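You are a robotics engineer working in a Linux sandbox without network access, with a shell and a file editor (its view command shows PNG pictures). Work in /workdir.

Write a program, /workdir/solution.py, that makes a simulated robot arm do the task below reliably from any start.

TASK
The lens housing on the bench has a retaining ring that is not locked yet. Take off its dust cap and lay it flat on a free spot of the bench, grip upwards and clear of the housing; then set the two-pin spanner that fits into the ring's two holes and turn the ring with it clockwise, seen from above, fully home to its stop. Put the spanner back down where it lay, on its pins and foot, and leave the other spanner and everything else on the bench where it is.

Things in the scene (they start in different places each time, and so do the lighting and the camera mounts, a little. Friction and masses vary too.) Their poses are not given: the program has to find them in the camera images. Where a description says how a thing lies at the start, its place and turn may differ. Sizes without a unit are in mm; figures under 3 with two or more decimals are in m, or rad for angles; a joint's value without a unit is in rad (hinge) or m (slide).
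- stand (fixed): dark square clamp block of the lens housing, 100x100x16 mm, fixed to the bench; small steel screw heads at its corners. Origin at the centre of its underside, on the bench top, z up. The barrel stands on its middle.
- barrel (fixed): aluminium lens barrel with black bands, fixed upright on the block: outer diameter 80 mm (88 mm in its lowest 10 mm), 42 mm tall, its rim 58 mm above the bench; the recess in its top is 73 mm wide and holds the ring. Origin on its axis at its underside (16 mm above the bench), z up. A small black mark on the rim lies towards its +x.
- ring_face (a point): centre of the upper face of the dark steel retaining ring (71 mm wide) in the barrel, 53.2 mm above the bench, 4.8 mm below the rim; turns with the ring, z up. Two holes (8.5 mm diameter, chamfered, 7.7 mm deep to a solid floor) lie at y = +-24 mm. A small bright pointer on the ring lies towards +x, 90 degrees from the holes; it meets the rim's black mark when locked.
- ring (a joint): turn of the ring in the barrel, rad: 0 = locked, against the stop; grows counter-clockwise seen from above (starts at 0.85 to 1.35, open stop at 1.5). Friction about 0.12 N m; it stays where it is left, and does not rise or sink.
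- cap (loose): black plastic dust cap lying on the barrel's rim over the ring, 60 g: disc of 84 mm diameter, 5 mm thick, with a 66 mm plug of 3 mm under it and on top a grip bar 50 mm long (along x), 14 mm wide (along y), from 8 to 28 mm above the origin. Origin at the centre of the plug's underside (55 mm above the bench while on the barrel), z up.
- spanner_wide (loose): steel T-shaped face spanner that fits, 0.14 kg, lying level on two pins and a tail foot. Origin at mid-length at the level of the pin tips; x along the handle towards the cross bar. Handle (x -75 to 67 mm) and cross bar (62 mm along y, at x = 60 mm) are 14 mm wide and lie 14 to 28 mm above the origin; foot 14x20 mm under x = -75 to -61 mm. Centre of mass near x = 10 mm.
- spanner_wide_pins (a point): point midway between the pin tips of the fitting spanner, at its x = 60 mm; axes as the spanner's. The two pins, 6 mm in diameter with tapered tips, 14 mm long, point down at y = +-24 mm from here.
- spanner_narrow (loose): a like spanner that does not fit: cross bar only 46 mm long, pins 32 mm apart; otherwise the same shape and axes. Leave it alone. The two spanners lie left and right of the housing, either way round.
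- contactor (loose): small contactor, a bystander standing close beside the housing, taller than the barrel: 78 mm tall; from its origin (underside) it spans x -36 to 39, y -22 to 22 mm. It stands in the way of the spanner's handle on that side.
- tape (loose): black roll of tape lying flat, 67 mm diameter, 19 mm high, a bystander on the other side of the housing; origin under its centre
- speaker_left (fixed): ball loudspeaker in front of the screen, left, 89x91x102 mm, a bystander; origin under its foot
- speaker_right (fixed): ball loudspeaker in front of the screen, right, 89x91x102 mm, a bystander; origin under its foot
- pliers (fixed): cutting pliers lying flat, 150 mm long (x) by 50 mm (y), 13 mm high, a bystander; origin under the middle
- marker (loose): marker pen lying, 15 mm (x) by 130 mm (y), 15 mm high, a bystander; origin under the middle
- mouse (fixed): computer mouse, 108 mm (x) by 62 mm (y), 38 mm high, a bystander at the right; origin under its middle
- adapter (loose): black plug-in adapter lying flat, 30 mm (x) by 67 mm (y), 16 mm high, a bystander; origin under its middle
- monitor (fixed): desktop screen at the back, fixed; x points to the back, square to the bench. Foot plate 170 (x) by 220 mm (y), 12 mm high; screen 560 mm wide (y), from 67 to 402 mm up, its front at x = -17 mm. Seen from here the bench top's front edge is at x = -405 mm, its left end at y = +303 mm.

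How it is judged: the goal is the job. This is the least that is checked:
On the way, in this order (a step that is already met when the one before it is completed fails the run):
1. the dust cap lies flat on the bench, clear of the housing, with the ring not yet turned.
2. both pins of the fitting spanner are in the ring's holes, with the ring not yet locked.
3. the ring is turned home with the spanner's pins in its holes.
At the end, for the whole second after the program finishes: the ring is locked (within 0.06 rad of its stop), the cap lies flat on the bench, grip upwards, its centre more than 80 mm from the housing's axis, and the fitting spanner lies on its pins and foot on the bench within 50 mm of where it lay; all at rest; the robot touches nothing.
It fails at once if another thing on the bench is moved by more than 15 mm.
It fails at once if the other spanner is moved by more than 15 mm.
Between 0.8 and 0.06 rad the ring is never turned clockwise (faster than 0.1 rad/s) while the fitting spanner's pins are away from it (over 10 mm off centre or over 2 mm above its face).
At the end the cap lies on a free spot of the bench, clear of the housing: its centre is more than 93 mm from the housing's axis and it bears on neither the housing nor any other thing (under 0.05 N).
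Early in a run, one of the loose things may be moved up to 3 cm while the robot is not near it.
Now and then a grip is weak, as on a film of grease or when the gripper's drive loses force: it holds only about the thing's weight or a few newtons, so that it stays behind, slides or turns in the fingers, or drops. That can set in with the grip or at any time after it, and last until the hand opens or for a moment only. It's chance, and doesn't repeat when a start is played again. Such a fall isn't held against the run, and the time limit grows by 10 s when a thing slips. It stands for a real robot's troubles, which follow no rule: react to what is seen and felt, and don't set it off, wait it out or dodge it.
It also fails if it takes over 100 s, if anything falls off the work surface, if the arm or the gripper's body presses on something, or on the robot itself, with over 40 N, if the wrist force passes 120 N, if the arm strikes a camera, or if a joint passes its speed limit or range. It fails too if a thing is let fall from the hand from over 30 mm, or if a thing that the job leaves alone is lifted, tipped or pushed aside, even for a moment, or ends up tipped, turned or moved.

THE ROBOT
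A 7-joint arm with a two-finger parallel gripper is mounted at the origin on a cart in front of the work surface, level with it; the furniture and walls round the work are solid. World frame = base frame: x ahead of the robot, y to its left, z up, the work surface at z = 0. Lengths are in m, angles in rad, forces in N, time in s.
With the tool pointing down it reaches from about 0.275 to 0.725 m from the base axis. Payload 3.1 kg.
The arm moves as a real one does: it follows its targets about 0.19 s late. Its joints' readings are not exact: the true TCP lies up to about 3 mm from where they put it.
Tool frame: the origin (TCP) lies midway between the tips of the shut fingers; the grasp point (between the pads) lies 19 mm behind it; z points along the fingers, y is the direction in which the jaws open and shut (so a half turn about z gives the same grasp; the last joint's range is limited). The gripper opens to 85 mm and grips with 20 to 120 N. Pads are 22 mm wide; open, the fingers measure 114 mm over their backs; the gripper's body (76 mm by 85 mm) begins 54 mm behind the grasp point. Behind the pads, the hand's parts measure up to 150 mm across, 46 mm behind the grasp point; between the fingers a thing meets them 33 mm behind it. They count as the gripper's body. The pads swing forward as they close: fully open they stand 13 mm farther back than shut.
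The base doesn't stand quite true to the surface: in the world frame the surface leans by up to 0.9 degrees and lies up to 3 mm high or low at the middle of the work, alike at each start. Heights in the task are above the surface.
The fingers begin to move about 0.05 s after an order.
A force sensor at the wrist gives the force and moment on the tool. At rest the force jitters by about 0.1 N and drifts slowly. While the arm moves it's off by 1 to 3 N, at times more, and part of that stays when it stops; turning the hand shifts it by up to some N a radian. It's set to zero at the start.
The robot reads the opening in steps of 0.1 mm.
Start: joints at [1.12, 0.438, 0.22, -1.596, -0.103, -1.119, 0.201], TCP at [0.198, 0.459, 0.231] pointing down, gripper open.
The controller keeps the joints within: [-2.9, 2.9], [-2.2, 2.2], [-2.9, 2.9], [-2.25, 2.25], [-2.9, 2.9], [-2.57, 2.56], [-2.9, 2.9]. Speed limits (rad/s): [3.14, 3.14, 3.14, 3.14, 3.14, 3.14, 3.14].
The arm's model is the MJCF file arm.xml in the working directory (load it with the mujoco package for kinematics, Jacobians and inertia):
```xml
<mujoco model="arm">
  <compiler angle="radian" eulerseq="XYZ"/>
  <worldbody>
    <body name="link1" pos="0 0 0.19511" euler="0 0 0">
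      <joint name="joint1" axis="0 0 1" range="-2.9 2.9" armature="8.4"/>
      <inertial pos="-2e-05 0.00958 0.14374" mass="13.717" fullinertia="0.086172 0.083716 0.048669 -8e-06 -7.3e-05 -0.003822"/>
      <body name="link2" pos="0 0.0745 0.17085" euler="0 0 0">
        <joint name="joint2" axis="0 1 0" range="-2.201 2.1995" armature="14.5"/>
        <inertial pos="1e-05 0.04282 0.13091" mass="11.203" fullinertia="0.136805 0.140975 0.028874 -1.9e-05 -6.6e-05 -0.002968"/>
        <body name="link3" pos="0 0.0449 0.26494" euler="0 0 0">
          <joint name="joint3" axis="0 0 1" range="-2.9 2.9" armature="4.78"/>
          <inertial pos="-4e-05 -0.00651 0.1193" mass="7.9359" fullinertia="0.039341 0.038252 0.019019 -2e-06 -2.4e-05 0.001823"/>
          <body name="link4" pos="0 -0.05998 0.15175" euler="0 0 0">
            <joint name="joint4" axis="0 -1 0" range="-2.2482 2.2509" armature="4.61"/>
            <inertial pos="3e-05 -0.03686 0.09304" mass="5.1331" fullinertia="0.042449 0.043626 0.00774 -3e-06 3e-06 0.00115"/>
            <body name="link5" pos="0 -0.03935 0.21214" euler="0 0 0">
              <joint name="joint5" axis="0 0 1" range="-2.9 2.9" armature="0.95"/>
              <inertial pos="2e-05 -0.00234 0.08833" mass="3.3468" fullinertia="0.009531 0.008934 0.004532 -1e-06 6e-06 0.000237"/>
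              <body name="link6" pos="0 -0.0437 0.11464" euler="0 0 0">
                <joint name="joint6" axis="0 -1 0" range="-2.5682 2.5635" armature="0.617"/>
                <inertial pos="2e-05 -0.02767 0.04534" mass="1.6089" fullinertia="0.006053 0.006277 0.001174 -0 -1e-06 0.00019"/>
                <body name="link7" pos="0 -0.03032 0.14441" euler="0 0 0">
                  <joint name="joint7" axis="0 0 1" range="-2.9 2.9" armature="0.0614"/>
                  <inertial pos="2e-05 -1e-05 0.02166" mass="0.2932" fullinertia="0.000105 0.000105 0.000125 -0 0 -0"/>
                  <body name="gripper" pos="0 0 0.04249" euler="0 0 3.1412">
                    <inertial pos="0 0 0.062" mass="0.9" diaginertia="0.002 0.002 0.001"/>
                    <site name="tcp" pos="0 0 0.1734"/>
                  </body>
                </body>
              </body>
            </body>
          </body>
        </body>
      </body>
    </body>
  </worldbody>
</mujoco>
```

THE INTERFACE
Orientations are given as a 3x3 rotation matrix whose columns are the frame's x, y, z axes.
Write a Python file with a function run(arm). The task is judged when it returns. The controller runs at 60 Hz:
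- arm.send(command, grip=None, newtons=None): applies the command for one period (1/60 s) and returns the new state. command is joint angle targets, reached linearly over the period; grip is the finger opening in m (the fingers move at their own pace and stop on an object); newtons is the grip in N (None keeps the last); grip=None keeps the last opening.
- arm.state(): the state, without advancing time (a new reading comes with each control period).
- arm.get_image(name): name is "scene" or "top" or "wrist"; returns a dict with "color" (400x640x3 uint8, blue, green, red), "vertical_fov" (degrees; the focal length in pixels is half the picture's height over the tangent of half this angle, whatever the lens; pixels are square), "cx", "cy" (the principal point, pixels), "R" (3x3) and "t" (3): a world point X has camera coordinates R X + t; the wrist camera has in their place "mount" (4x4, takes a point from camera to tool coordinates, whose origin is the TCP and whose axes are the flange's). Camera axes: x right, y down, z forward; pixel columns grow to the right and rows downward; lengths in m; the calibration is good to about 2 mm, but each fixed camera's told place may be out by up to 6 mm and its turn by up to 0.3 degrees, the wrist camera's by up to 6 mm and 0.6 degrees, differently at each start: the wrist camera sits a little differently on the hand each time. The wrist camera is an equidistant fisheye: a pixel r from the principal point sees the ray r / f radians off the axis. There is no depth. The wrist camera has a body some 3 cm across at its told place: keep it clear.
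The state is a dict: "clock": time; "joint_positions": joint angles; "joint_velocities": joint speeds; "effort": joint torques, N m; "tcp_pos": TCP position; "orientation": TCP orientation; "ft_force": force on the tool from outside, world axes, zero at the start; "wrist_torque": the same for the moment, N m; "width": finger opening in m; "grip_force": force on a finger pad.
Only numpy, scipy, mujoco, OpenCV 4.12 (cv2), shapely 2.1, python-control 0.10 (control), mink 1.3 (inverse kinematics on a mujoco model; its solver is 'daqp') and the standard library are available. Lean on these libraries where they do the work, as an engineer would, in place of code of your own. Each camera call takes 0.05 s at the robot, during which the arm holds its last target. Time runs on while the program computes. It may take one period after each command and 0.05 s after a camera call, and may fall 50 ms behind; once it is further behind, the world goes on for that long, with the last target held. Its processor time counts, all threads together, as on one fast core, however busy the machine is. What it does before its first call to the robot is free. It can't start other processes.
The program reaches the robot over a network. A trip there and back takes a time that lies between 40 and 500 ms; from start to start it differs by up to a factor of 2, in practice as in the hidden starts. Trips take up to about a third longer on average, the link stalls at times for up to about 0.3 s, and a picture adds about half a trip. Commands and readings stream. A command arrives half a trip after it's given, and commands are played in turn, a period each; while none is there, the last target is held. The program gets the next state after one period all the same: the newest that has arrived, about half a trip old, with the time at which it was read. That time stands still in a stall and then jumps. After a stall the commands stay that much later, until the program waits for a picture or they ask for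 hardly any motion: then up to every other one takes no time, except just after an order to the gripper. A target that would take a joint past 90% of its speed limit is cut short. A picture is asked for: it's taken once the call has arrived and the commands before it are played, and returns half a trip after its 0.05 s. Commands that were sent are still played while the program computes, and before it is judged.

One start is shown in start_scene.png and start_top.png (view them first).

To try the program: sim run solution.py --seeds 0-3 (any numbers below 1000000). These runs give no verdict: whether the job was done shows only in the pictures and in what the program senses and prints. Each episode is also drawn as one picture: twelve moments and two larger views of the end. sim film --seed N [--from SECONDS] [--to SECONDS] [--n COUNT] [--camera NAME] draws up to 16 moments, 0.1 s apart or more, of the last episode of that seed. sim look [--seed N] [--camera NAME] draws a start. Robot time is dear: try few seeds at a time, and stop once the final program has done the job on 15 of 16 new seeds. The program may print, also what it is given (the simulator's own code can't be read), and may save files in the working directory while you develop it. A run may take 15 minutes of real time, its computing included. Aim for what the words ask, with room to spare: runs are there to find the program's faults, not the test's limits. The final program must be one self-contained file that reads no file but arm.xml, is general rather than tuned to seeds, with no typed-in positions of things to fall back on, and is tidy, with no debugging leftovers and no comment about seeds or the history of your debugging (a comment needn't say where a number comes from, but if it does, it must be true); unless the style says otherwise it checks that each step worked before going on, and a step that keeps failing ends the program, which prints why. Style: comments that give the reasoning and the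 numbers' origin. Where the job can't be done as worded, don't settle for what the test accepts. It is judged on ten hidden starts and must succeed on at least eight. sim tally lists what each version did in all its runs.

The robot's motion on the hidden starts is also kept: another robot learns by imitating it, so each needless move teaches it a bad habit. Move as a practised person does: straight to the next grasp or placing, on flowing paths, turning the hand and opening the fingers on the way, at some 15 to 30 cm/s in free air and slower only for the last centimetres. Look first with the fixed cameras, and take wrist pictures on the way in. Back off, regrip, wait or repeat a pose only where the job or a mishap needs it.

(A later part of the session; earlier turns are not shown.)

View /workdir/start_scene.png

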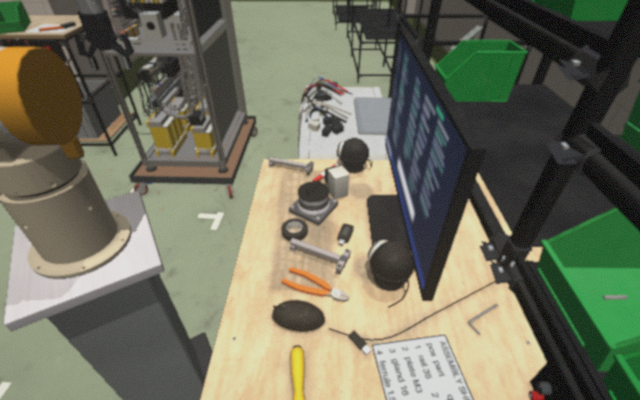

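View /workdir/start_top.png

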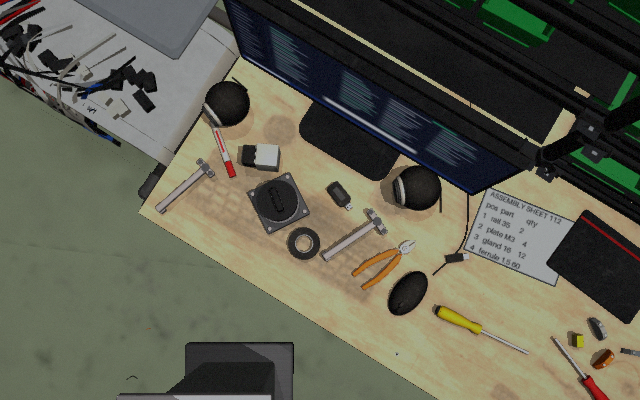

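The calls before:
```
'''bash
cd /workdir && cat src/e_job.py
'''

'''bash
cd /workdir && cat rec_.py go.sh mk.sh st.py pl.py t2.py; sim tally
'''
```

```text

# ---------------------------------------------------------------------------- the job

class Grip(NamedTuple):
    newtons: float   # as ordered
    least: float     # a pad force under this is too weak to go on with


TRIES = 4
# Things are carried with a light grip, which gives way before the wrist's 120 N is reached. The
# cap (0.6 N) is still safe in a much weaker one; the spanner has work to do.
CAP_GRIP, SPANNER_GRIP = Grip(newtons=30, least=4), Grip(newtons=40, least=18)
WORK_NEWTONS = 100   # in the ring; in a light grip the chamfers' push tips the spanner
# Wide enough for the cap's 50 mm bar whichever way it lies. Round the handle only 7 mm a side,
# for other things may lie close beside it.
CAP_OPENING, HANDLE_OPENING = 0.060, 0.028
# The fingertips stay 4 mm above the cap's disc.
CAP_GRASP = pose(z=CAP_DISC_TOP + 0.004)
# The spanner's centre of mass is 50 mm behind the pins. 3 mm farther back the pads clear the
# barrel's rim, and can reach 4 mm below the handle.
SPANNER_GRASP = pose(x=-0.053, z=BAR_BOTTOM - 0.004)
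CAP_POINTS = np.vstack([r * heading(np.arange(16) * np.pi / 8) for r in (0.02, CAP_RADIUS)])
SPANNER_POINTS = np.vstack([lattice([0.0], [-PIN_Y, PIN_Y], [0.0]),
                            lattice([TAIL, TAIL + 0.014], [-0.01, 0.01], [0.0]),
                            lattice([0.0], span(CROSS_HALF, CROSS_HALF / 2), [BAR_BOTTOM]),
                            lattice(np.linspace(TAIL, 0, 10), [0.0], [BAR_BOTTOM])])
CAP_YAWS = np.arange(60) * np.pi / 60
# The most that the spanner turns beyond the mark: the pins' play (1.25 mm at 24 mm, 0.05 rad), the
# give of the pads, and the turn made before the stop's torque is known of.
OVERTURN = 0.15
USUAL_TURN = 1.1     # the middle of the ring's starting range


class Sweep(NamedTuple):
    """One turn of the spanner."""
    entry: float     # its yaw when the pins go in, on the branch that the wrist is to take
    angle: float     # how far it may go from there
    swing: float     # of the elbow; the same throughout, as a change would shift the joints' errors


class Job:
    def __init__(self, arm):
        self.robot = robot = Robot(arm)
        self.bench = Bench(robot.picture("top")[0])
        robot.mount = calibrate_mount(robot.picture("wrist")[0], robot.state["width"])
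        self.load_points = np.empty((0, 3))    # of the thing in the hand, in the hand's frame
        self.in_hand = None                    # the spanner's pose in the hand
        self.home = None                       # where the spanner lay
        self.ring_seen = None                  # the ring's yaw and the turn left, as last known
        self.locked = False

    # ------------------------------------------------------------------ moves

    def path_to(self, goal, swing=None, slowness=1.0):
        """Unless the elbow's swing is given, the goal's yaw is taken within half a turn of mid-range."""
        robot = self.robot
        if swing is None:
            outwards = np.arctan2(goal[1], goal[0])
            goal = np.r_[goal[:3], outwards + wrap(goal[3] - outwards + 0.08) - 0.08, goal[4:]]
            swing = robot.swing_for(goal)
            if swing is None:
                raise Failure("the wrist can't turn far enough for the next grasp")
        points = np.vstack([HAND_POINTS, self.load_points]) if robot.holding else HAND_POINTS
        return plan(np.r_[robot.target, robot.swing], np.r_[goal, swing], points, self.bench.height, slowness)

    def travel(self, goal, swing=None, **watch):
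        self.robot.follow(self.path_to(goal, swing), **watch)

    def grasp(self, hand, grip, load_points, meanwhile):
        """Go down to a grasp and close. The fingers take some 0.4 s, which `meanwhile` uses for a picture."""
        robot = self.robot
        self.travel(hand)
        robot.wait(0.15)                       # the arm has settled by the time the pads arrive
        open_width = robot.opening
        robot.opening, robot.newtons, robot.least_newtons = 0.0, *grip
        robot.step(robot.target)
        result = meanwhile()
        robot.follow([robot.target] * 60, force_limit=40, until=lambda _: robot.state["grip_force"] > grip.least)
        if robot.state["grip_force"] < grip.least or robot.state["width"] < 0.008:
            self.release(open_width)
            raise Mishap("the fingers got no firm hold")
        robot.holding, self.load_points = True, load_points
        return result

    def release(self, opening):
        robot = self.robot
        robot.holding, robot.opening = False, max(opening, min(robot.state["width"] + 0.012, 0.085))
        robot.wait(0.15)

    def set_down(self, hand, doubt, speed=0.005, mind_weak=False):
        """Carry the load to where it should touch, `doubt` being how far the height may be off. That
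        stretch is crept: the arm is 15 N/mm stiff and learns of a touch a third of a second late."""
        robot = self.robot
        path = self.path_to(hand + pose(z=doubt + 0.002))
        slow_from = len(path)
        path = with_creep(path, 2, 2 * doubt + 0.002, speed)
        in_air = []

        def touched(index):
            if index < slow_from:
                in_air.append(robot.force()[2])
                return False
            slow = robot.state["tcp_pos"][2] < hand[2] + doubt + 0.004
            return slow and robot.force()[2] > np.median(in_air[-60:]) + 2.5

        # A weak grip is worth stopping for while the load is still over the place it came from.
        near_start = np.linalg.norm(path[:slow_from, :2] - path[0, :2], axis=1) < 0.04
        first = int(near_start.sum()) if mind_weak else 0
        robot.follow(path[:first], until=touched, mind_weak=True)
        if robot.follow(path[first:], until=lambda index: touched(first + index)):
            robot.step(np.r_[robot.target[:2], robot.state["tcp_pos"][2], robot.target[3:]], lead=0)

    def set_down_after_mishap(self, hand):
        """The load may hang up to 14 mm lower in the fingers, or askew."""
        try:
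            self.set_down(hand + pose(z=0.006), 0.009, speed=0.008)
        except Bump:
            if self.robot.state["tcp_pos"][2] > hand[2] + 0.028:
                raise Failure("the load is caught on something, too high up to let go of it") from None

    def over(self, place, height):
        """The hand's pose that puts the wrist camera's line of sight on a place, without turning it."""
        return compose(pose(*place[:2], self.bench.housing[2] + height, self.robot.target[3]), pose(x=-0.02))

    # ------------------------------------------------------------------ the cap

    def remove_cap(self):
        robot = self.robot
        for attempt in range(TRIES):
            try:
                cap = self.search_cap() if attempt else self.approach_cap()
                if not self.is_put_away(cap):
                    cap = self.move_cap(cap)
                self.bench.add_low_thing(cap, CAP_RADIUS)
                return
            except Mishap as mishap:
                print(f"{robot.state['clock']:.1f} s, cap: {mishap}")
        raise Failure(f"the cap couldn't be laid on the bench in {TRIES} tries")

    def cap_yaw(self, scores):
        """Of the two ways to grip the bar, the one on the hand's way round to the spanner."""
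        between = (self.robot.target[3] + self.bench.spanners[0][3]) / 2
        return between + wrap(CAP_YAWS[np.argmax(scores)] - between, np.pi)

    def approach_cap(self):
        robot, bench = self.robot, self.bench
        cap = pose(*bench.housing[:2], CAP_SEAT)
        scores = cap_bar_scores(bench.view, cap, CAP_YAWS)
        cap[3] = self.cap_yaw(scores)
        robot.opening = CAP_OPENING
        # From here, 40 mm above the bar and 20 mm short, the camera sees past the cap to the screws.
        self.travel(compose(cap, pose(x=-0.02, z=CAP_TOP + 0.04)))
        view, _ = robot.look(0.2)
        offsets = lattice(span(0.018, 0.0015), span(0.018, 0.0015), span(0.004, 0.004), span(0.03, 0.03))
        start = best_fit(view, stand_outline(), bench.housing, offsets, 0.002)
        housing, found = fit_edges(view, stand_outline(), start, (0.003, 0.003, 0.004, 0.03, 0, 0))
        if found.mean() < 0.3:
            raise Mishap("the stand doesn't show in the wrist picture")
        # The plug has 3.5 mm of play in the recess, so the cap is fitted on its own.
        cap[:3] = housing[:3] + [0, 0, CAP_SEAT]
        cap, _ = fit_edges(view, cap_outline(), cap, (0.001, 0.001, 0, 0, 0, 0), (3, 1.5))
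        # The top camera knows the stand's yaw to 0.3 degrees; what the wrist camera sees otherwise is
        # the last joint's error. A degree of it would put the pins 1 mm to the side.
        correction = robot.correct_yaw(np.clip(housing[3] - bench.housing[3], -0.03, 0.03))
        bench.anchor(as_pose(correction @ matrix(housing)))
        view.to_camera = view.to_camera @ np.linalg.inv(correction)
        bench.update(view, robot.hides)
        return np.r_[transform(correction, cap[:3]), cap[3:]]

    def search_cap(self):
        """After a mishap: the black disc nearest the hand, or else still on the barrel."""
        robot, bench = self.robot, self.bench
        robot.opening = CAP_OPENING
        for place in (robot.measured(), bench.housing):
            self.travel(self.over(place, 0.15))
            view, _ = robot.look(0.2)
            cap = find_cap(view, robot.hides, place, bench)
            if cap is not None:
                cap[3] = robot.target[3] + wrap(CAP_YAWS[np.argmax(cap_bar_scores(view, cap, CAP_YAWS))]
                                                - robot.target[3], np.pi)
                return cap
        raise Mishap("the cap is nowhere to be seen")

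    def is_put_away(self, cap):
        """Flat on the bench (whose lean is worth up to 4 mm here), with room all round."""
        bench = self.bench
        margin = bench.grid.lookup(bench.cap_margin(~bench.bare), cap[None, :3])[0]
        return abs(cap[2] - bench.housing[2]) < 0.007 and margin > 0.004

    def move_cap(self, cap):
        robot, bench = self.robot, self.bench
        hand = compose(cap, CAP_GRASP)

        def choose_spot():
            bench.update(fixed_view(robot.picture("top")[0], bench.shift), robot.hides)
            spot = bench.free_spot(cap)
            # The hand turns towards the spanner by as much as the way has time for.
            most = np.linalg.norm(spot[:2] - cap[:2]) / LEVER
            return spot + pose(yaw=cap[3] + np.clip(bench.spanners[0][3] - cap[3], -most, most))

        spot = self.grasp(hand, CAP_GRIP, CAP_POINTS - CAP_GRASP[:3], choose_spot)
        try:
            # The bench leans by up to 0.9 degrees.
            lean = 0.016 * np.linalg.norm(spot[:2] - bench.housing[:2])
            self.set_down(compose(spot, CAP_GRASP), 0.0015 + lean, mind_weak=True)
        except Slip:
            self.set_down_after_mishap(hand)
            self.release(CAP_OPENING)
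            raise
        except Bump:
            self.set_down_after_mishap(compose(spot, CAP_GRASP))
        self.release(HANDLE_OPENING)
        view, _ = robot.look(0.0)
        offsets = lattice(span(0.006, 0.001), span(0.006, 0.001), span(0.004, 0.002), [0.0])
        cap, found = fit_edges(view, cap_outline(), best_fit(view, cap_outline(), spot, offsets, 0.001),
                               (0.003, 0.003, 0.004, 0, 0, 0))
        if found.mean() < 0.35 or not self.is_put_away(cap):      # the hand hides about half of the disc
            raise Mishap("the cap doesn't lie flat where it was put")
        return cap

    # ------------------------------------------------------------------ the spanner

    def lock_ring(self):
        """Fetch the spanner, turn the ring and put the spanner back, from wherever a mishap left off."""
        robot = self.robot
        lost = False
        spanner = self.bench.spanners[0]
        for _ in range(TRIES + 1):
            try:
                if not robot.holding:
                    spanner = self.search_spanner() if lost else spanner
                    if self.locked and self.is_home(spanner):
                        return
                    self.pick_spanner(spanner)
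                lost = True
                while not self.locked:
                    ring, turn, sweep = self.aim_at_ring()
                    # After a mishap the pointer may be found at the mark already.
                    self.locked = turn < 0.02 or self.turn_ring(self.insert_pins(ring, sweep), turn, sweep.angle)
                spanner = self.put_spanner_back(0.0)
                return
            except Mishap as mishap:
                print(f"{robot.state['clock']:.1f} s, spanner: {mishap}")
                lost = True
                if robot.holding and (isinstance(mishap, Slip) or robot.weak_readings):
                    # Laid on the bench it levels itself, and the next grasp starts afresh.
                    try:
                        spanner = self.put_spanner_back(None)
                        lost = False
                    except Mishap as another:
                        print(f"{robot.state['clock']:.1f} s, spanner: {another}")
        raise Failure(f"the spanner's work couldn't be finished in {TRIES + 1} tries")

    def is_home(self, spanner):
        middles = [compose(p, pose(x=-0.060))[:3] for p in (spanner, self.home)]
        off = middles[0] - middles[1]
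        return np.hypot(*off[:2]) < 0.02 and abs(off[2]) < 0.005 and np.abs(spanner[4:]).max() < 0.08

    def search_spanner(self):
        """After a mishap: look below the hand, then where the spanner could have stayed behind."""
        robot, bench = self.robot, self.bench
        robot.opening = HANDLE_OPENING
        places = [robot.measured(), compose(bench.spanners[0], SPANNER_GRASP), bench.housing]
        if self.home is None:
            places += [compose(other, SPANNER_GRASP) for other in bench.spanners[1:]]
        for place in places:
            self.travel(self.over(place, 0.17))
            view, _ = robot.look(0.2)
            grid = Grid(place, 0.2, 0.2, 0.004)
            guesses = [guess for z in (BAR_TOP, 0.06)
                       for guess in find_spanners(view, grid, bench.housing[2] + z, np.arange(-np.pi, np.pi, 0.1), 2)]
            for score, guess in sorted(guesses, key=lambda pair: -pair[0]):
                spanner = fit_spanner(view, guess, lying_flat=False) if score > 0.3 else None
                if spanner is not None:
                    return spanner
        raise Failure("the fitting spanner is nowhere to be seen lying pins down")

    def pick_spanner(self, guess):
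        robot = self.robot
        robot.opening = HANDLE_OPENING
        # From 75 mm above the grasp the whole spanner shows, even if it has been moved by 30 mm.
        level = np.r_[compose(guess, SPANNER_GRASP)[:3], guess[3], 0, 0]
        self.travel(level + pose(z=0.075))
        view, _ = robot.look(0.2)
        lying_flat = abs(guess[4]) < 0.06 and guess[2] < self.bench.housing[2] + 0.012
        if self.home is None:
            grid = Grid(compose(guess, pose(x=-0.060)), 0.12, 0.12, 0.003)
            guess = find_spanners(view, grid, guess[2] + BAR_TOP, guess[3] + span(0.6, 0.05), 1)[0][1]
        spanner = fit_spanner(view, np.r_[guess[:4], 0, 0], lying_flat)
        if spanner is None:
            raise Mishap("the wide spanner isn't where it was seen")
        spanner[5] = 0                         # the pads take out any roll as they close
        if self.home is None:
            self.home = spanner
        expected = inverse(SPANNER_GRASP)

        def look_round():
            """The arm is out of the top camera's way now, so the turn can be planned in advance."""
            closing_since = robot.state["clock"]
            if self.ring_seen is None:
                top = fixed_view(robot.picture("top")[0], self.bench.shift)
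                ring = find_ring(top, self.bench.housing)
                if ring is not None:
                    self.ring_seen = ring[3], turn_to_stop(top, ring) or USUAL_TURN
            return spanner_in_hand(robot.look(closing_since + 0.3 - robot.state["clock"])[1], expected)

        self.in_hand = self.grasp(compose(spanner, SPANNER_GRASP), SPANNER_GRIP,
                                  transform(matrix(expected), SPANNER_POINTS), look_round)
        if self.in_hand is None:
            self.release(HANDLE_OPENING)
            raise Mishap("the spanner doesn't sit in the hand as planned")

    def hand_for(self, spanner):
        return compose(spanner, inverse(self.in_hand))

    def viewpoint(self, yaw):
        """With the pins 45 mm short of the axis and 40 mm above the rim, the whole ring shows."""
        return self.hand_for(compose(pose(*self.bench.housing[:3], yaw), pose(x=-0.045, z=RIM_TOP + 0.04)))

    def plan_sweep(self, ring_yaw, turn):
        """The spanner fits both ways round, and the wrist can come to either from two sides. The
        contactor bars some of these and the last joint's range others. Of the rest take one that
        goes all the way, with the least turning of hand and elbow; failing that the longest, after
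        which the spanner is set in afresh."""
        robot, bench = self.robot, self.bench

        def swing_for(entry, angle):
            last = self.hand_for(pose(*bench.housing[:2], bench.housing[2] + RING_FACE, entry - angle))
            swings = [robot.swing_for(hand) for hand in (self.viewpoint(entry), last)]
            return None if None in swings else max(swings, key=abs)

        angles = np.r_[turn + OVERTURN, np.arange(turn - 0.05, 0.25, -0.1)]
        entries = [yaw for yaw in wrap(ring_yaw) + np.pi * np.arange(-2, 3) if abs(yaw) < 4]
        for doubt in (0.03, 0.0):              # if possible, with room for the contactor to have been moved
            for angle in angles:
                sweeps = [Sweep(entry, angle, swing_for(entry, angle)) for entry in entries
                          if bench.handle_room(entry, angle, doubt) > 0.010]
                sweeps = [sweep for sweep in sweeps if sweep.swing is not None]
                if sweeps:
                    return min(sweeps, key=lambda s: abs(s.entry - robot.target[3]) + abs(s.swing - robot.swing))
        raise Failure("the spanner's handle has no room to turn on either side")

    def aim_at_ring(self):
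        """Come in over the ring and measure it and the spanner in one picture, so that the camera's
        errors cancel. Returns the ring's pose, the turn left to the stop and the sweep to make."""
        robot, bench = self.robot, self.bench
        if self.ring_seen is not None:
            sweep = self.plan_sweep(*self.ring_seen)
        else:                                  # halfway, the handle had best point away from the contactor
            x, y = bench.contactor - bench.housing[:2]
            sweep = Sweep(np.arctan2(y, x) + USUAL_TURN / 2, 0, 0)
        for _ in range(3):
            self.travel(self.viewpoint(sweep.entry), sweep.swing, mind_weak=True)
            robot.newtons = WORK_NEWTONS
            view, hand_view = robot.look(0.3)
            held = spanner_in_hand(hand_view, self.in_hand)
            if held is None or np.linalg.norm(held[:3] - self.in_hand[:3]) > 0.002:
                raise Slip("the spanner has shifted in the fingers")
            self.in_hand = held
            ring = find_ring(view, bench.housing)
            turn = None if ring is None else turn_to_stop(view, ring)
            if turn is None:                   # glare or the hand's shadow: they change with the view
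                sweep = sweep._replace(entry=sweep.entry - np.copysign(0.35, sweep.entry))
                continue
            self.ring_seen = ring[3], turn
            seen_from, sweep = sweep, self.plan_sweep(ring[3], turn)
            # A small change of stance doesn't spoil the aim.
            if abs(sweep.entry - seen_from.entry) < 0.5 and abs(sweep.swing - seen_from.swing) < 0.25:
                return ring, turn, sweep
        raise Mishap("the ring's holes and the rim's mark don't show")

    def insert_pins(self, ring, sweep):
        """Lower the pins into the holes; returns the spanner's pose there."""
        robot = self.robot
        # The pins end 1.5 mm above the holes' floors. They are aimed 0.4 mm short: pressed on a chamfer
        # the spanner tips back, which swings the tips forward, into the hole only from the near side.
        seated = pose(*ring[:2], ring[2] + RING_FACE - HOLE_DEPTH + 0.0015, sweep.entry)
        hand = self.hand_for(compose(seated, pose(x=-0.0004)))
        above = pose(z=HOLE_DEPTH)             # 1.5 mm over the ring's face
        path = self.path_to(hand + above + pose(z=0.007), sweep.swing, slowness=1.4)
        robot.follow(with_creep(path, 2, 0.007, 0.02), mind_weak=True)

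        def near(goal, sideways):
            off = robot.state["tcp_pos"] - goal[:3]
            return np.hypot(*off[:2]) < sideways and abs(off[2]) < 0.0015

        for _ in range(3):
            # Joint friction leaves the moving hand up to 2 mm to the side, more than the pins' play, and
            # the arm is too stiff for the chamfers to guide it. At rest the servos take that error out.
            robot.follow([robot.target] * 80, until=lambda _: near(hand + above, 0.0005), mind_weak=True)
            in_air = robot.force().copy()
            robot.follow(robot.target - np.outer(stroke(0.5), above), force_limit=45)
            if robot.follow([hand] * 45, force_limit=45,
                            until=lambda _: near(hand, 0.003) and robot.force()[2] < in_air[2] + 6):
                return seated
            # Pins press on a chamfer or the face, but also on floors that are higher than thought.
            pins = spanner_in_hand(robot.look(0.0)[0], seated + pose(z=0.002))
            if pins is not None and pins[2] < ring[2] + RING_FACE - 0.004:
                return seated
            # A chamfer pushes towards its hole: go up to 0.7 mm that way.
            push = (robot.force() - in_air)[:2]
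            hand = hand + pose(*0.0007 * push / max(np.linalg.norm(push), 3))
            robot.glide(hand + above, 0.4)
        raise Mishap("the pins missed the holes")

    def turn_ring(self, seated, turn, angle):
        """Swing the spanner about the ring's axis: briskly to where the mark says the stop is, then
        slowly until it is felt. Returns whether it was."""
        robot = self.robot
        brisk = max(min(turn, angle), 0)
        start = compose(robot.target, self.in_hand)            # a little off the axis after feeling its way in
        path = start + np.outer(stroke(0.5 + brisk / 0.8), seated - pose(yaw=brisk) - start)
        if angle > turn:
            path = with_creep(path, 3, angle - brisk, 0.12)
            path = np.vstack([path, [path[-1]] * 40])

        def torque():
            """About the ring's axis: the sensor's moment is about the hand's own."""
            lever = robot.state["tcp_pos"] - seated[:3]
            return robot.state["wrist_torque"][2] + np.cross(lever, robot.force())[2]

        def turned():
            return seated[3] - compose(robot.measured(), self.in_hand)[3]

        # Five times the ring's friction is the stop; the sensor's force error alone is worth 0.2 N m.
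        idle = torque()
        stopped = robot.follow((self.hand_for(p) for p in path), force_limit=50,
                               until=lambda _: torque() - idle > 0.6 and turned() > turn - 0.03)
        reached = turned() if stopped else angle
        # Ease back to the middle of the play, so that the pins come out without dragging.
        robot.glide(self.hand_for(seated - pose(yaw=reached - 0.04)), 0.3)
        self.ring_seen = self.ring_seen[0] - min(reached - 0.05, turn), max(turn - reached + 0.05, 0)
        if angle > turn and not stopped:
            raise Mishap("no stop was felt where the mark is")
        return stopped

    def put_spanner_back(self, doubt):
        robot = self.robot
        robot.newtons = SPANNER_GRIP.newtons
        if doubt is not None:
            try:
                self.set_down(self.hand_for(self.home), doubt)
            except Bump:
                doubt = None
        if doubt is None:
            self.set_down_after_mishap(self.hand_for(self.home))
        self.release(HANDLE_OPENING)
        view, _ = robot.look(0.0)
        spanner = spanner_in_hand(view, self.home)
        if spanner is None or not self.is_home(spanner):
            raise Mishap("the spanner doesn't lie where it was put")
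        return spanner

    def withdraw(self):
        """Straight up until the fingertips are well above the spanner."""
        robot = self.robot
        if not robot.holding:
            robot.glide(robot.target + pose(z=0.06), stroke_time(0.06))


def run(arm):
    cv2.setNumThreads(1)                       # threads only add to the processor time that counts
    try:
        job = Job(arm)
        job.remove_cap()
        job.lock_ring()
        job.withdraw()
        print("done: cap on the bench, ring at its stop, spanner back in its place")
    except Failure as failure:
        print(f"stopped: {failure}")
```

```text

import pickle as _pk, os as _os, time as _tm
_run=run
class _Rec:
    def __init__(s,arm): s.a=arm; s.log=[]; s.pics=[]; s.ev=[]; s.last=None; s.job=None
    def state(s):
        s.last=s.a.state()
        if s.pics and s.pics[-1][2] is None: s.pics[-1][2]=s.last
        return s.last
    def send(s,q,grip=None,newtons=None):
        if _hook: grip=_hook(s,grip)
        s.last=s.a.send(q,grip=grip,newtons=newtons); s.log.append((s.job.robot.target.copy() if s.job else None,q,grip,s.last)); return s.last
    def get_image(s,n):
        im=s.a.get_image(n); s.pics.append([n,im,None,s.last['clock']]); return im
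_hook=None
def run(arm):
    r=_Rec(arm); fits=[]; G=globals()
    def wrapm(name):
        f=getattr(Job,name)
        def g(self,*a,**k):
            r.job=self; r.ev.append((name,len(r.log),r.last['clock'])); r.cur=name; return f(self,*a,**k)
        setattr(Job,name,g)
    for n in ('approach_cap','move_cap','search_cap','search_spanner','pick_spanner','aim_at_ring','insert_pins','turn_ring','put_spanner_back','withdraw','release'): wrapm(n)
    ps=Job.plan_sweep
    def ps2(self,*a):
        o=ps(self,*a); print('sweep',np.round(o,2),end=' '); return o
    Job.plan_sweep=ps2
    fe=G['fit_edges']
    def f2(view,outline,guess,*a,**k):
        p,found=fe(view,outline,guess,*a,**k); fits.append((len(r.pics)-1,view.project(transform(matrix(p),outline.points)),found,p,view.to_camera)); return p,found
    G['fit_edges']=f2
    fr=G['turn_to_stop']
    def f3(v,ring):
        o=fr(v,ring)
        if not v.fisheye: return o
        b=r.job.bench; c=b.contactor-b.housing[:2]; print('ring-housing',((ring-b.housing)[:3]*1e3).round(1),'yaw',round(ring[3],3),'top',r.job.ring_seen and np.round(r.job.ring_seen,3),'turn',o and round(o,3),'cdir',round(np.arctan2(c[1],c[0]),2),'room',[round(float(b.handle_room(ring[3]+k,o or 1.1,0)),3) for k in (0,np.pi)],'held',(r.job.in_hand*1e3).round(1)[:4],'twist',r.job.robot.joint_error[6].round(4)); return o
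    G['turn_to_stop']=f3
    try: _run(r)
    finally:
        print(' '.join(f'{n}@{t:.1f}' for n,i,t in r.ev)); print('support',[round(float(f[2].mean()),2) for f in fits][:40])
        _pk.dump(dict(log=r.log,pics=r.pics,ev=r.ev,fits=fits,mount=r.job.robot.mount if r.job else None),open('d/last.pkl','wb'))
# usage: go.sh prog seeds...
p=$1; shift
for s in "$@"; do sim run $p --seeds $s | grep -v '^1 run'; mv d/last.pkl d/r_$s.pkl; done
cat src/[a-e]_*.py > solution.py
cat solution.py rec_.py > rec.py
import sys
exec(open('solution.py').read())
from pl import load
for s in sys.argv[1:]:
    r=load(s); L=r['log']; ev=r['ev']; F=np.array([l[3]['ft_force'] for l in L]); out=[]
    for k,(n,i,t) in enumerate(ev):
        e=ev[k+1][1] if k+1<len(ev) else len(L)
        if n=='insert_pins':
            f0=np.median(F[i:i+8],0); f=F[i+60:e+10]-f0; z=L[e-1][0][2]; k=next(k for k in range(i,len(L)) if L[k][3]['tcp_pos'][2]<z+.0045); er=(L[k][3]['tcp_pos']-L[k][0][:3])[:2]*1e3; out.append('entry %.1fs err %.1f Fz %.0f Fxy %.0f'%((e-i)/60,np.hypot(*er),f[:,2].max(),np.hypot(f[:,0],f[:,1]).max()))
        if n=='turn_ring':
            f=F[i:e+20]-f0; Y=np.unwrap([np.arctan2(l[3]['orientation'][1,0],l[3]['orientation'][0,0]) for l in L[i:e+20]])
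            P=np.array([l[3]['tcp_pos'] for l in L[i:e+20]]); M=np.array([l[3]['wrist_torque'][2] for l in L[i:e+20]]); T=M-.053*(np.cos(Y)*F[i:e+20,1]-np.sin(Y)*F[i:e+20,0]); T-=T[0]
            out.append('turn Fz %.0f Fxy %.0f Tmid %.2f Tmax %.2f at0.6 %.3f max %.3f zmin %.1f'%(f[:,2].max(),np.hypot(f[:,0],f[:,1]).max(),np.median(T[40:90]),T.max(),Y[0]-Y[np.argmax(T>.6)],Y[0]-Y.min(),(P[:-20,2].min()-L[i][0][2])*1e3))
        if n=='release': out.append('rel Fz %.0f'%(F[i-15:i+12,2].max()))
    g=np.array([[l[3]['clock'],l[3]['grip_force'],l[3]['width']] for l in L if l[2]==0]); w=g[(g[:,1]<18)&(g[:,1]>.3)&(g[:,2]<.0145)]
    print(s,' | '.join(out),'weak %.1f-%.1f %.1fN n=%d'%(w[0,0],w[-1,0],np.median(w[:,1]),len(w)) if len(w)>4 else '')
import sys,pickle,numpy as np,cv2
from u import grid
def load(s): return pickle.load(open(f'd/r_{s}.pkl','rb'))
def plot(s):
    r=load(s); L=[l for l in r['log'] if l[0] is not None]; t=np.array([l[3]['clock'] for l in L]); X=np.array([l[0] for l in L]); P=np.array([l[3]['tcp_pos'] for l in L]); F=np.array([l[3]['ft_force'] for l in L]); M=np.array([l[3]['wrist_torque'] for l in L])
    W=np.array([[l[3]['width']*1e3,l[3]['grip_force']] for l in L]); v=np.r_[0,np.linalg.norm(np.diff(X[:,:3],axis=0),axis=1)*60]
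    rows=[]
    for name,Y,lo,hi in (('z cmd/meas',np.c_[X[:,2],P[:,2]]*1e3,0,160),('speed, yawrate/10',np.c_[v,np.r_[0,abs(np.diff(X[:,3]))*6]],0,.5),('F',F,-20,30),('Mz',M[:,2:],-1,1.5),('width/grip',W,0,90)):
        im=np.full((220,1800,3),255,np.uint8); px=(t/t[-1]*1790).astype(int)
        for k in range(int(t[-1])+1): x=int(k/t[-1]*1790); cv2.line(im,(x,0),(x,219),(230,230,230)); cv2.putText(im,str(k),(x,215),0,.35,(0,0,0))
        for g in np.linspace(lo,hi,6): y=int(210-(g-lo)/(hi-lo)*200); cv2.line(im,(0,y),(1799,y),(220,220,220)); cv2.putText(im,'%.2g'%g if abs(g)<10 else '%d'%g,(0,y),0,.35,(0,0,0))
        for j in range(Y.shape[1]): cv2.polylines(im,[np.c_[px,210-(Y[:,j]-lo)/(hi-lo)*200].astype(np.int32)],False,[(0,0,220),(0,150,0),(220,0,0)][j],1,cv2.LINE_AA)
        cv2.putText(im,name,(40,14),0,.5,(0,0,0)); rows.append(im)
    cv2.imwrite('b.png',np.vstack(rows))
def pics(s,sel=None):
    r=load(s); A=[]
    for i,p in enumerate(r['pics']):
        a=p[1]['color'].copy()
        for j,uv,f,_,_ in r['fits']:
            if j==i:
                for q,ff in zip(uv,f):
                    if 0<=q[0]<639 and 0<=q[1]<399: a[int(q[1]+.5),int(q[0]+.5)]=(0,255,0) if ff else (0,0,255)
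        cv2.putText(a,f'{s}:{i} t={p[3]:.1f}',(5,15),0,.5,(255,255,255)); A.append(a)
    return A if sel is None else [A[i] for i in sel]
if __name__=='__main__':
    plot(sys.argv[1]); cv2.imwrite('a.png',grid(pics(sys.argv[1]),3))
import time,dbg,sys
exec(open('solution.py').read())
from u import SE,ld,pickle,grid,ortho
A=[]
ref=ld(13)['top']; ref=dict(ref,t=-ref['R']@np.array([.415,-.233,1.382])); rec=dbg.install(globals())
ims=[(f'L{i}',dict(ref,color=cv2.imread(f'pics/look_{i}.png'))) for i in range(1,76) if i not in SE]
for s,im in ims:
    del rec[:]
    try: b=Bench(im); sp=b.free_spot(b.housing)
    except Failure as e: print(s,e,[r[2].mean().round(2) for r in rec]); continue
    print([float(r[2].mean().round(2)) for r in rec],end=' '); c=b.contactor-b.housing[:2]
    print(s,b.housing[[0,1,3]].round(3),len(b.spanners),round(np.arctan2(c[1],c[0]),2),np.hypot(*c).round(3),'margin',b.grid.lookup(b.cap_margin(~b.bare),sp[None,:3]).round(3))
    uv=b.view.project(b.grid.at(.02)).astype(np.float32); o=cv2.remap(im['color'],uv,None,1)
    cv2.drawContours(o,cv2.findContours((b.gap_to_tall==0).astype(np.uint8),cv2.RETR_LIST,1)[0],-1,(0,0,255),1)
    px=lambda p:(int((p[0]-b.grid.xs[0])/.002),int((p[1]-b.grid.ys[0])/.002))
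    cv2.line(o,px(b.spanners[0]),px(compose(b.spanners[0],pose(x=-.135))),(255,0,0),2); cv2.circle(o,px(sp),21,(0,160,0),2)
    A.append(np.ascontiguousarray(o.transpose(1,0,2)[::-1,::-1])[10:320,80:460])
cv2.imwrite('a.png',grid(A[:30],6));cv2.imwrite('b.png',grid(A[30:],6))
version 1, cap0.py: 1 runs, on seeds 0; peak wrist force 0 N, highest fall 0 mm, largest shift of a thing to be left alone 0 mm
version 2, cap0.py: 14 runs, on seeds 1-3,6,8,11,13-14,16-17,20,22-23,25; peak wrist force 0 N, highest fall 0 mm, largest shift of a thing to be left alone 0 mm
version 3, e1.py: 1 runs, on seeds 1; peak wrist force 1 N, highest fall 0 mm, largest shift of a thing to be left alone 0 mm
version 4, e2.py: 1 runs, on seeds 1; peak wrist force 18 N, highest fall 0 mm, largest shift of a thing to be left alone 324 mm
version 5, e2.py: 1 runs, on seeds 1; peak wrist force 26 N, highest fall 0 mm, largest shift of a thing to be left alone 321 mm
version 6, rec.py: 1 runs, on seeds 1; peak wrist force 61 N, highest fall 0 mm, largest shift of a thing to be left alone 1 mm
version 7, rec.py: 1 runs, on seeds 1; peak wrist force 26 N, highest fall 0 mm, largest shift of a thing to be left alone 0 mm
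version 8, rec.py: 3 runs, on seeds 0,11,25; peak wrist force 21 N, highest fall 1 mm, largest shift of a thing to be left alone 2 mm
version 9, rec.py: 4 runs, on seeds 25,52,57,70; peak wrist force 126 N, highest fall 1 mm, largest shift of a thing to be left alone 272 mm
version 10, rec.py: 3 runs, on seeds 25,44,52; peak wrist force 26 N, highest fall 1 mm, largest shift of a thing to be left alone 2 mm
version 11, rec.py: 2 runs, on seeds 1,25; peak wrist force 33 N, highest fall 1 mm, largest shift of a thing to be left alone 3 mm
version 12, rec.py: 3 runs, on seeds 6,16,25; peak wrist force 40 N, highest fall 0 mm, largest shift of a thing to be left alone 309 mm
The program as it stands hasn't run.
```

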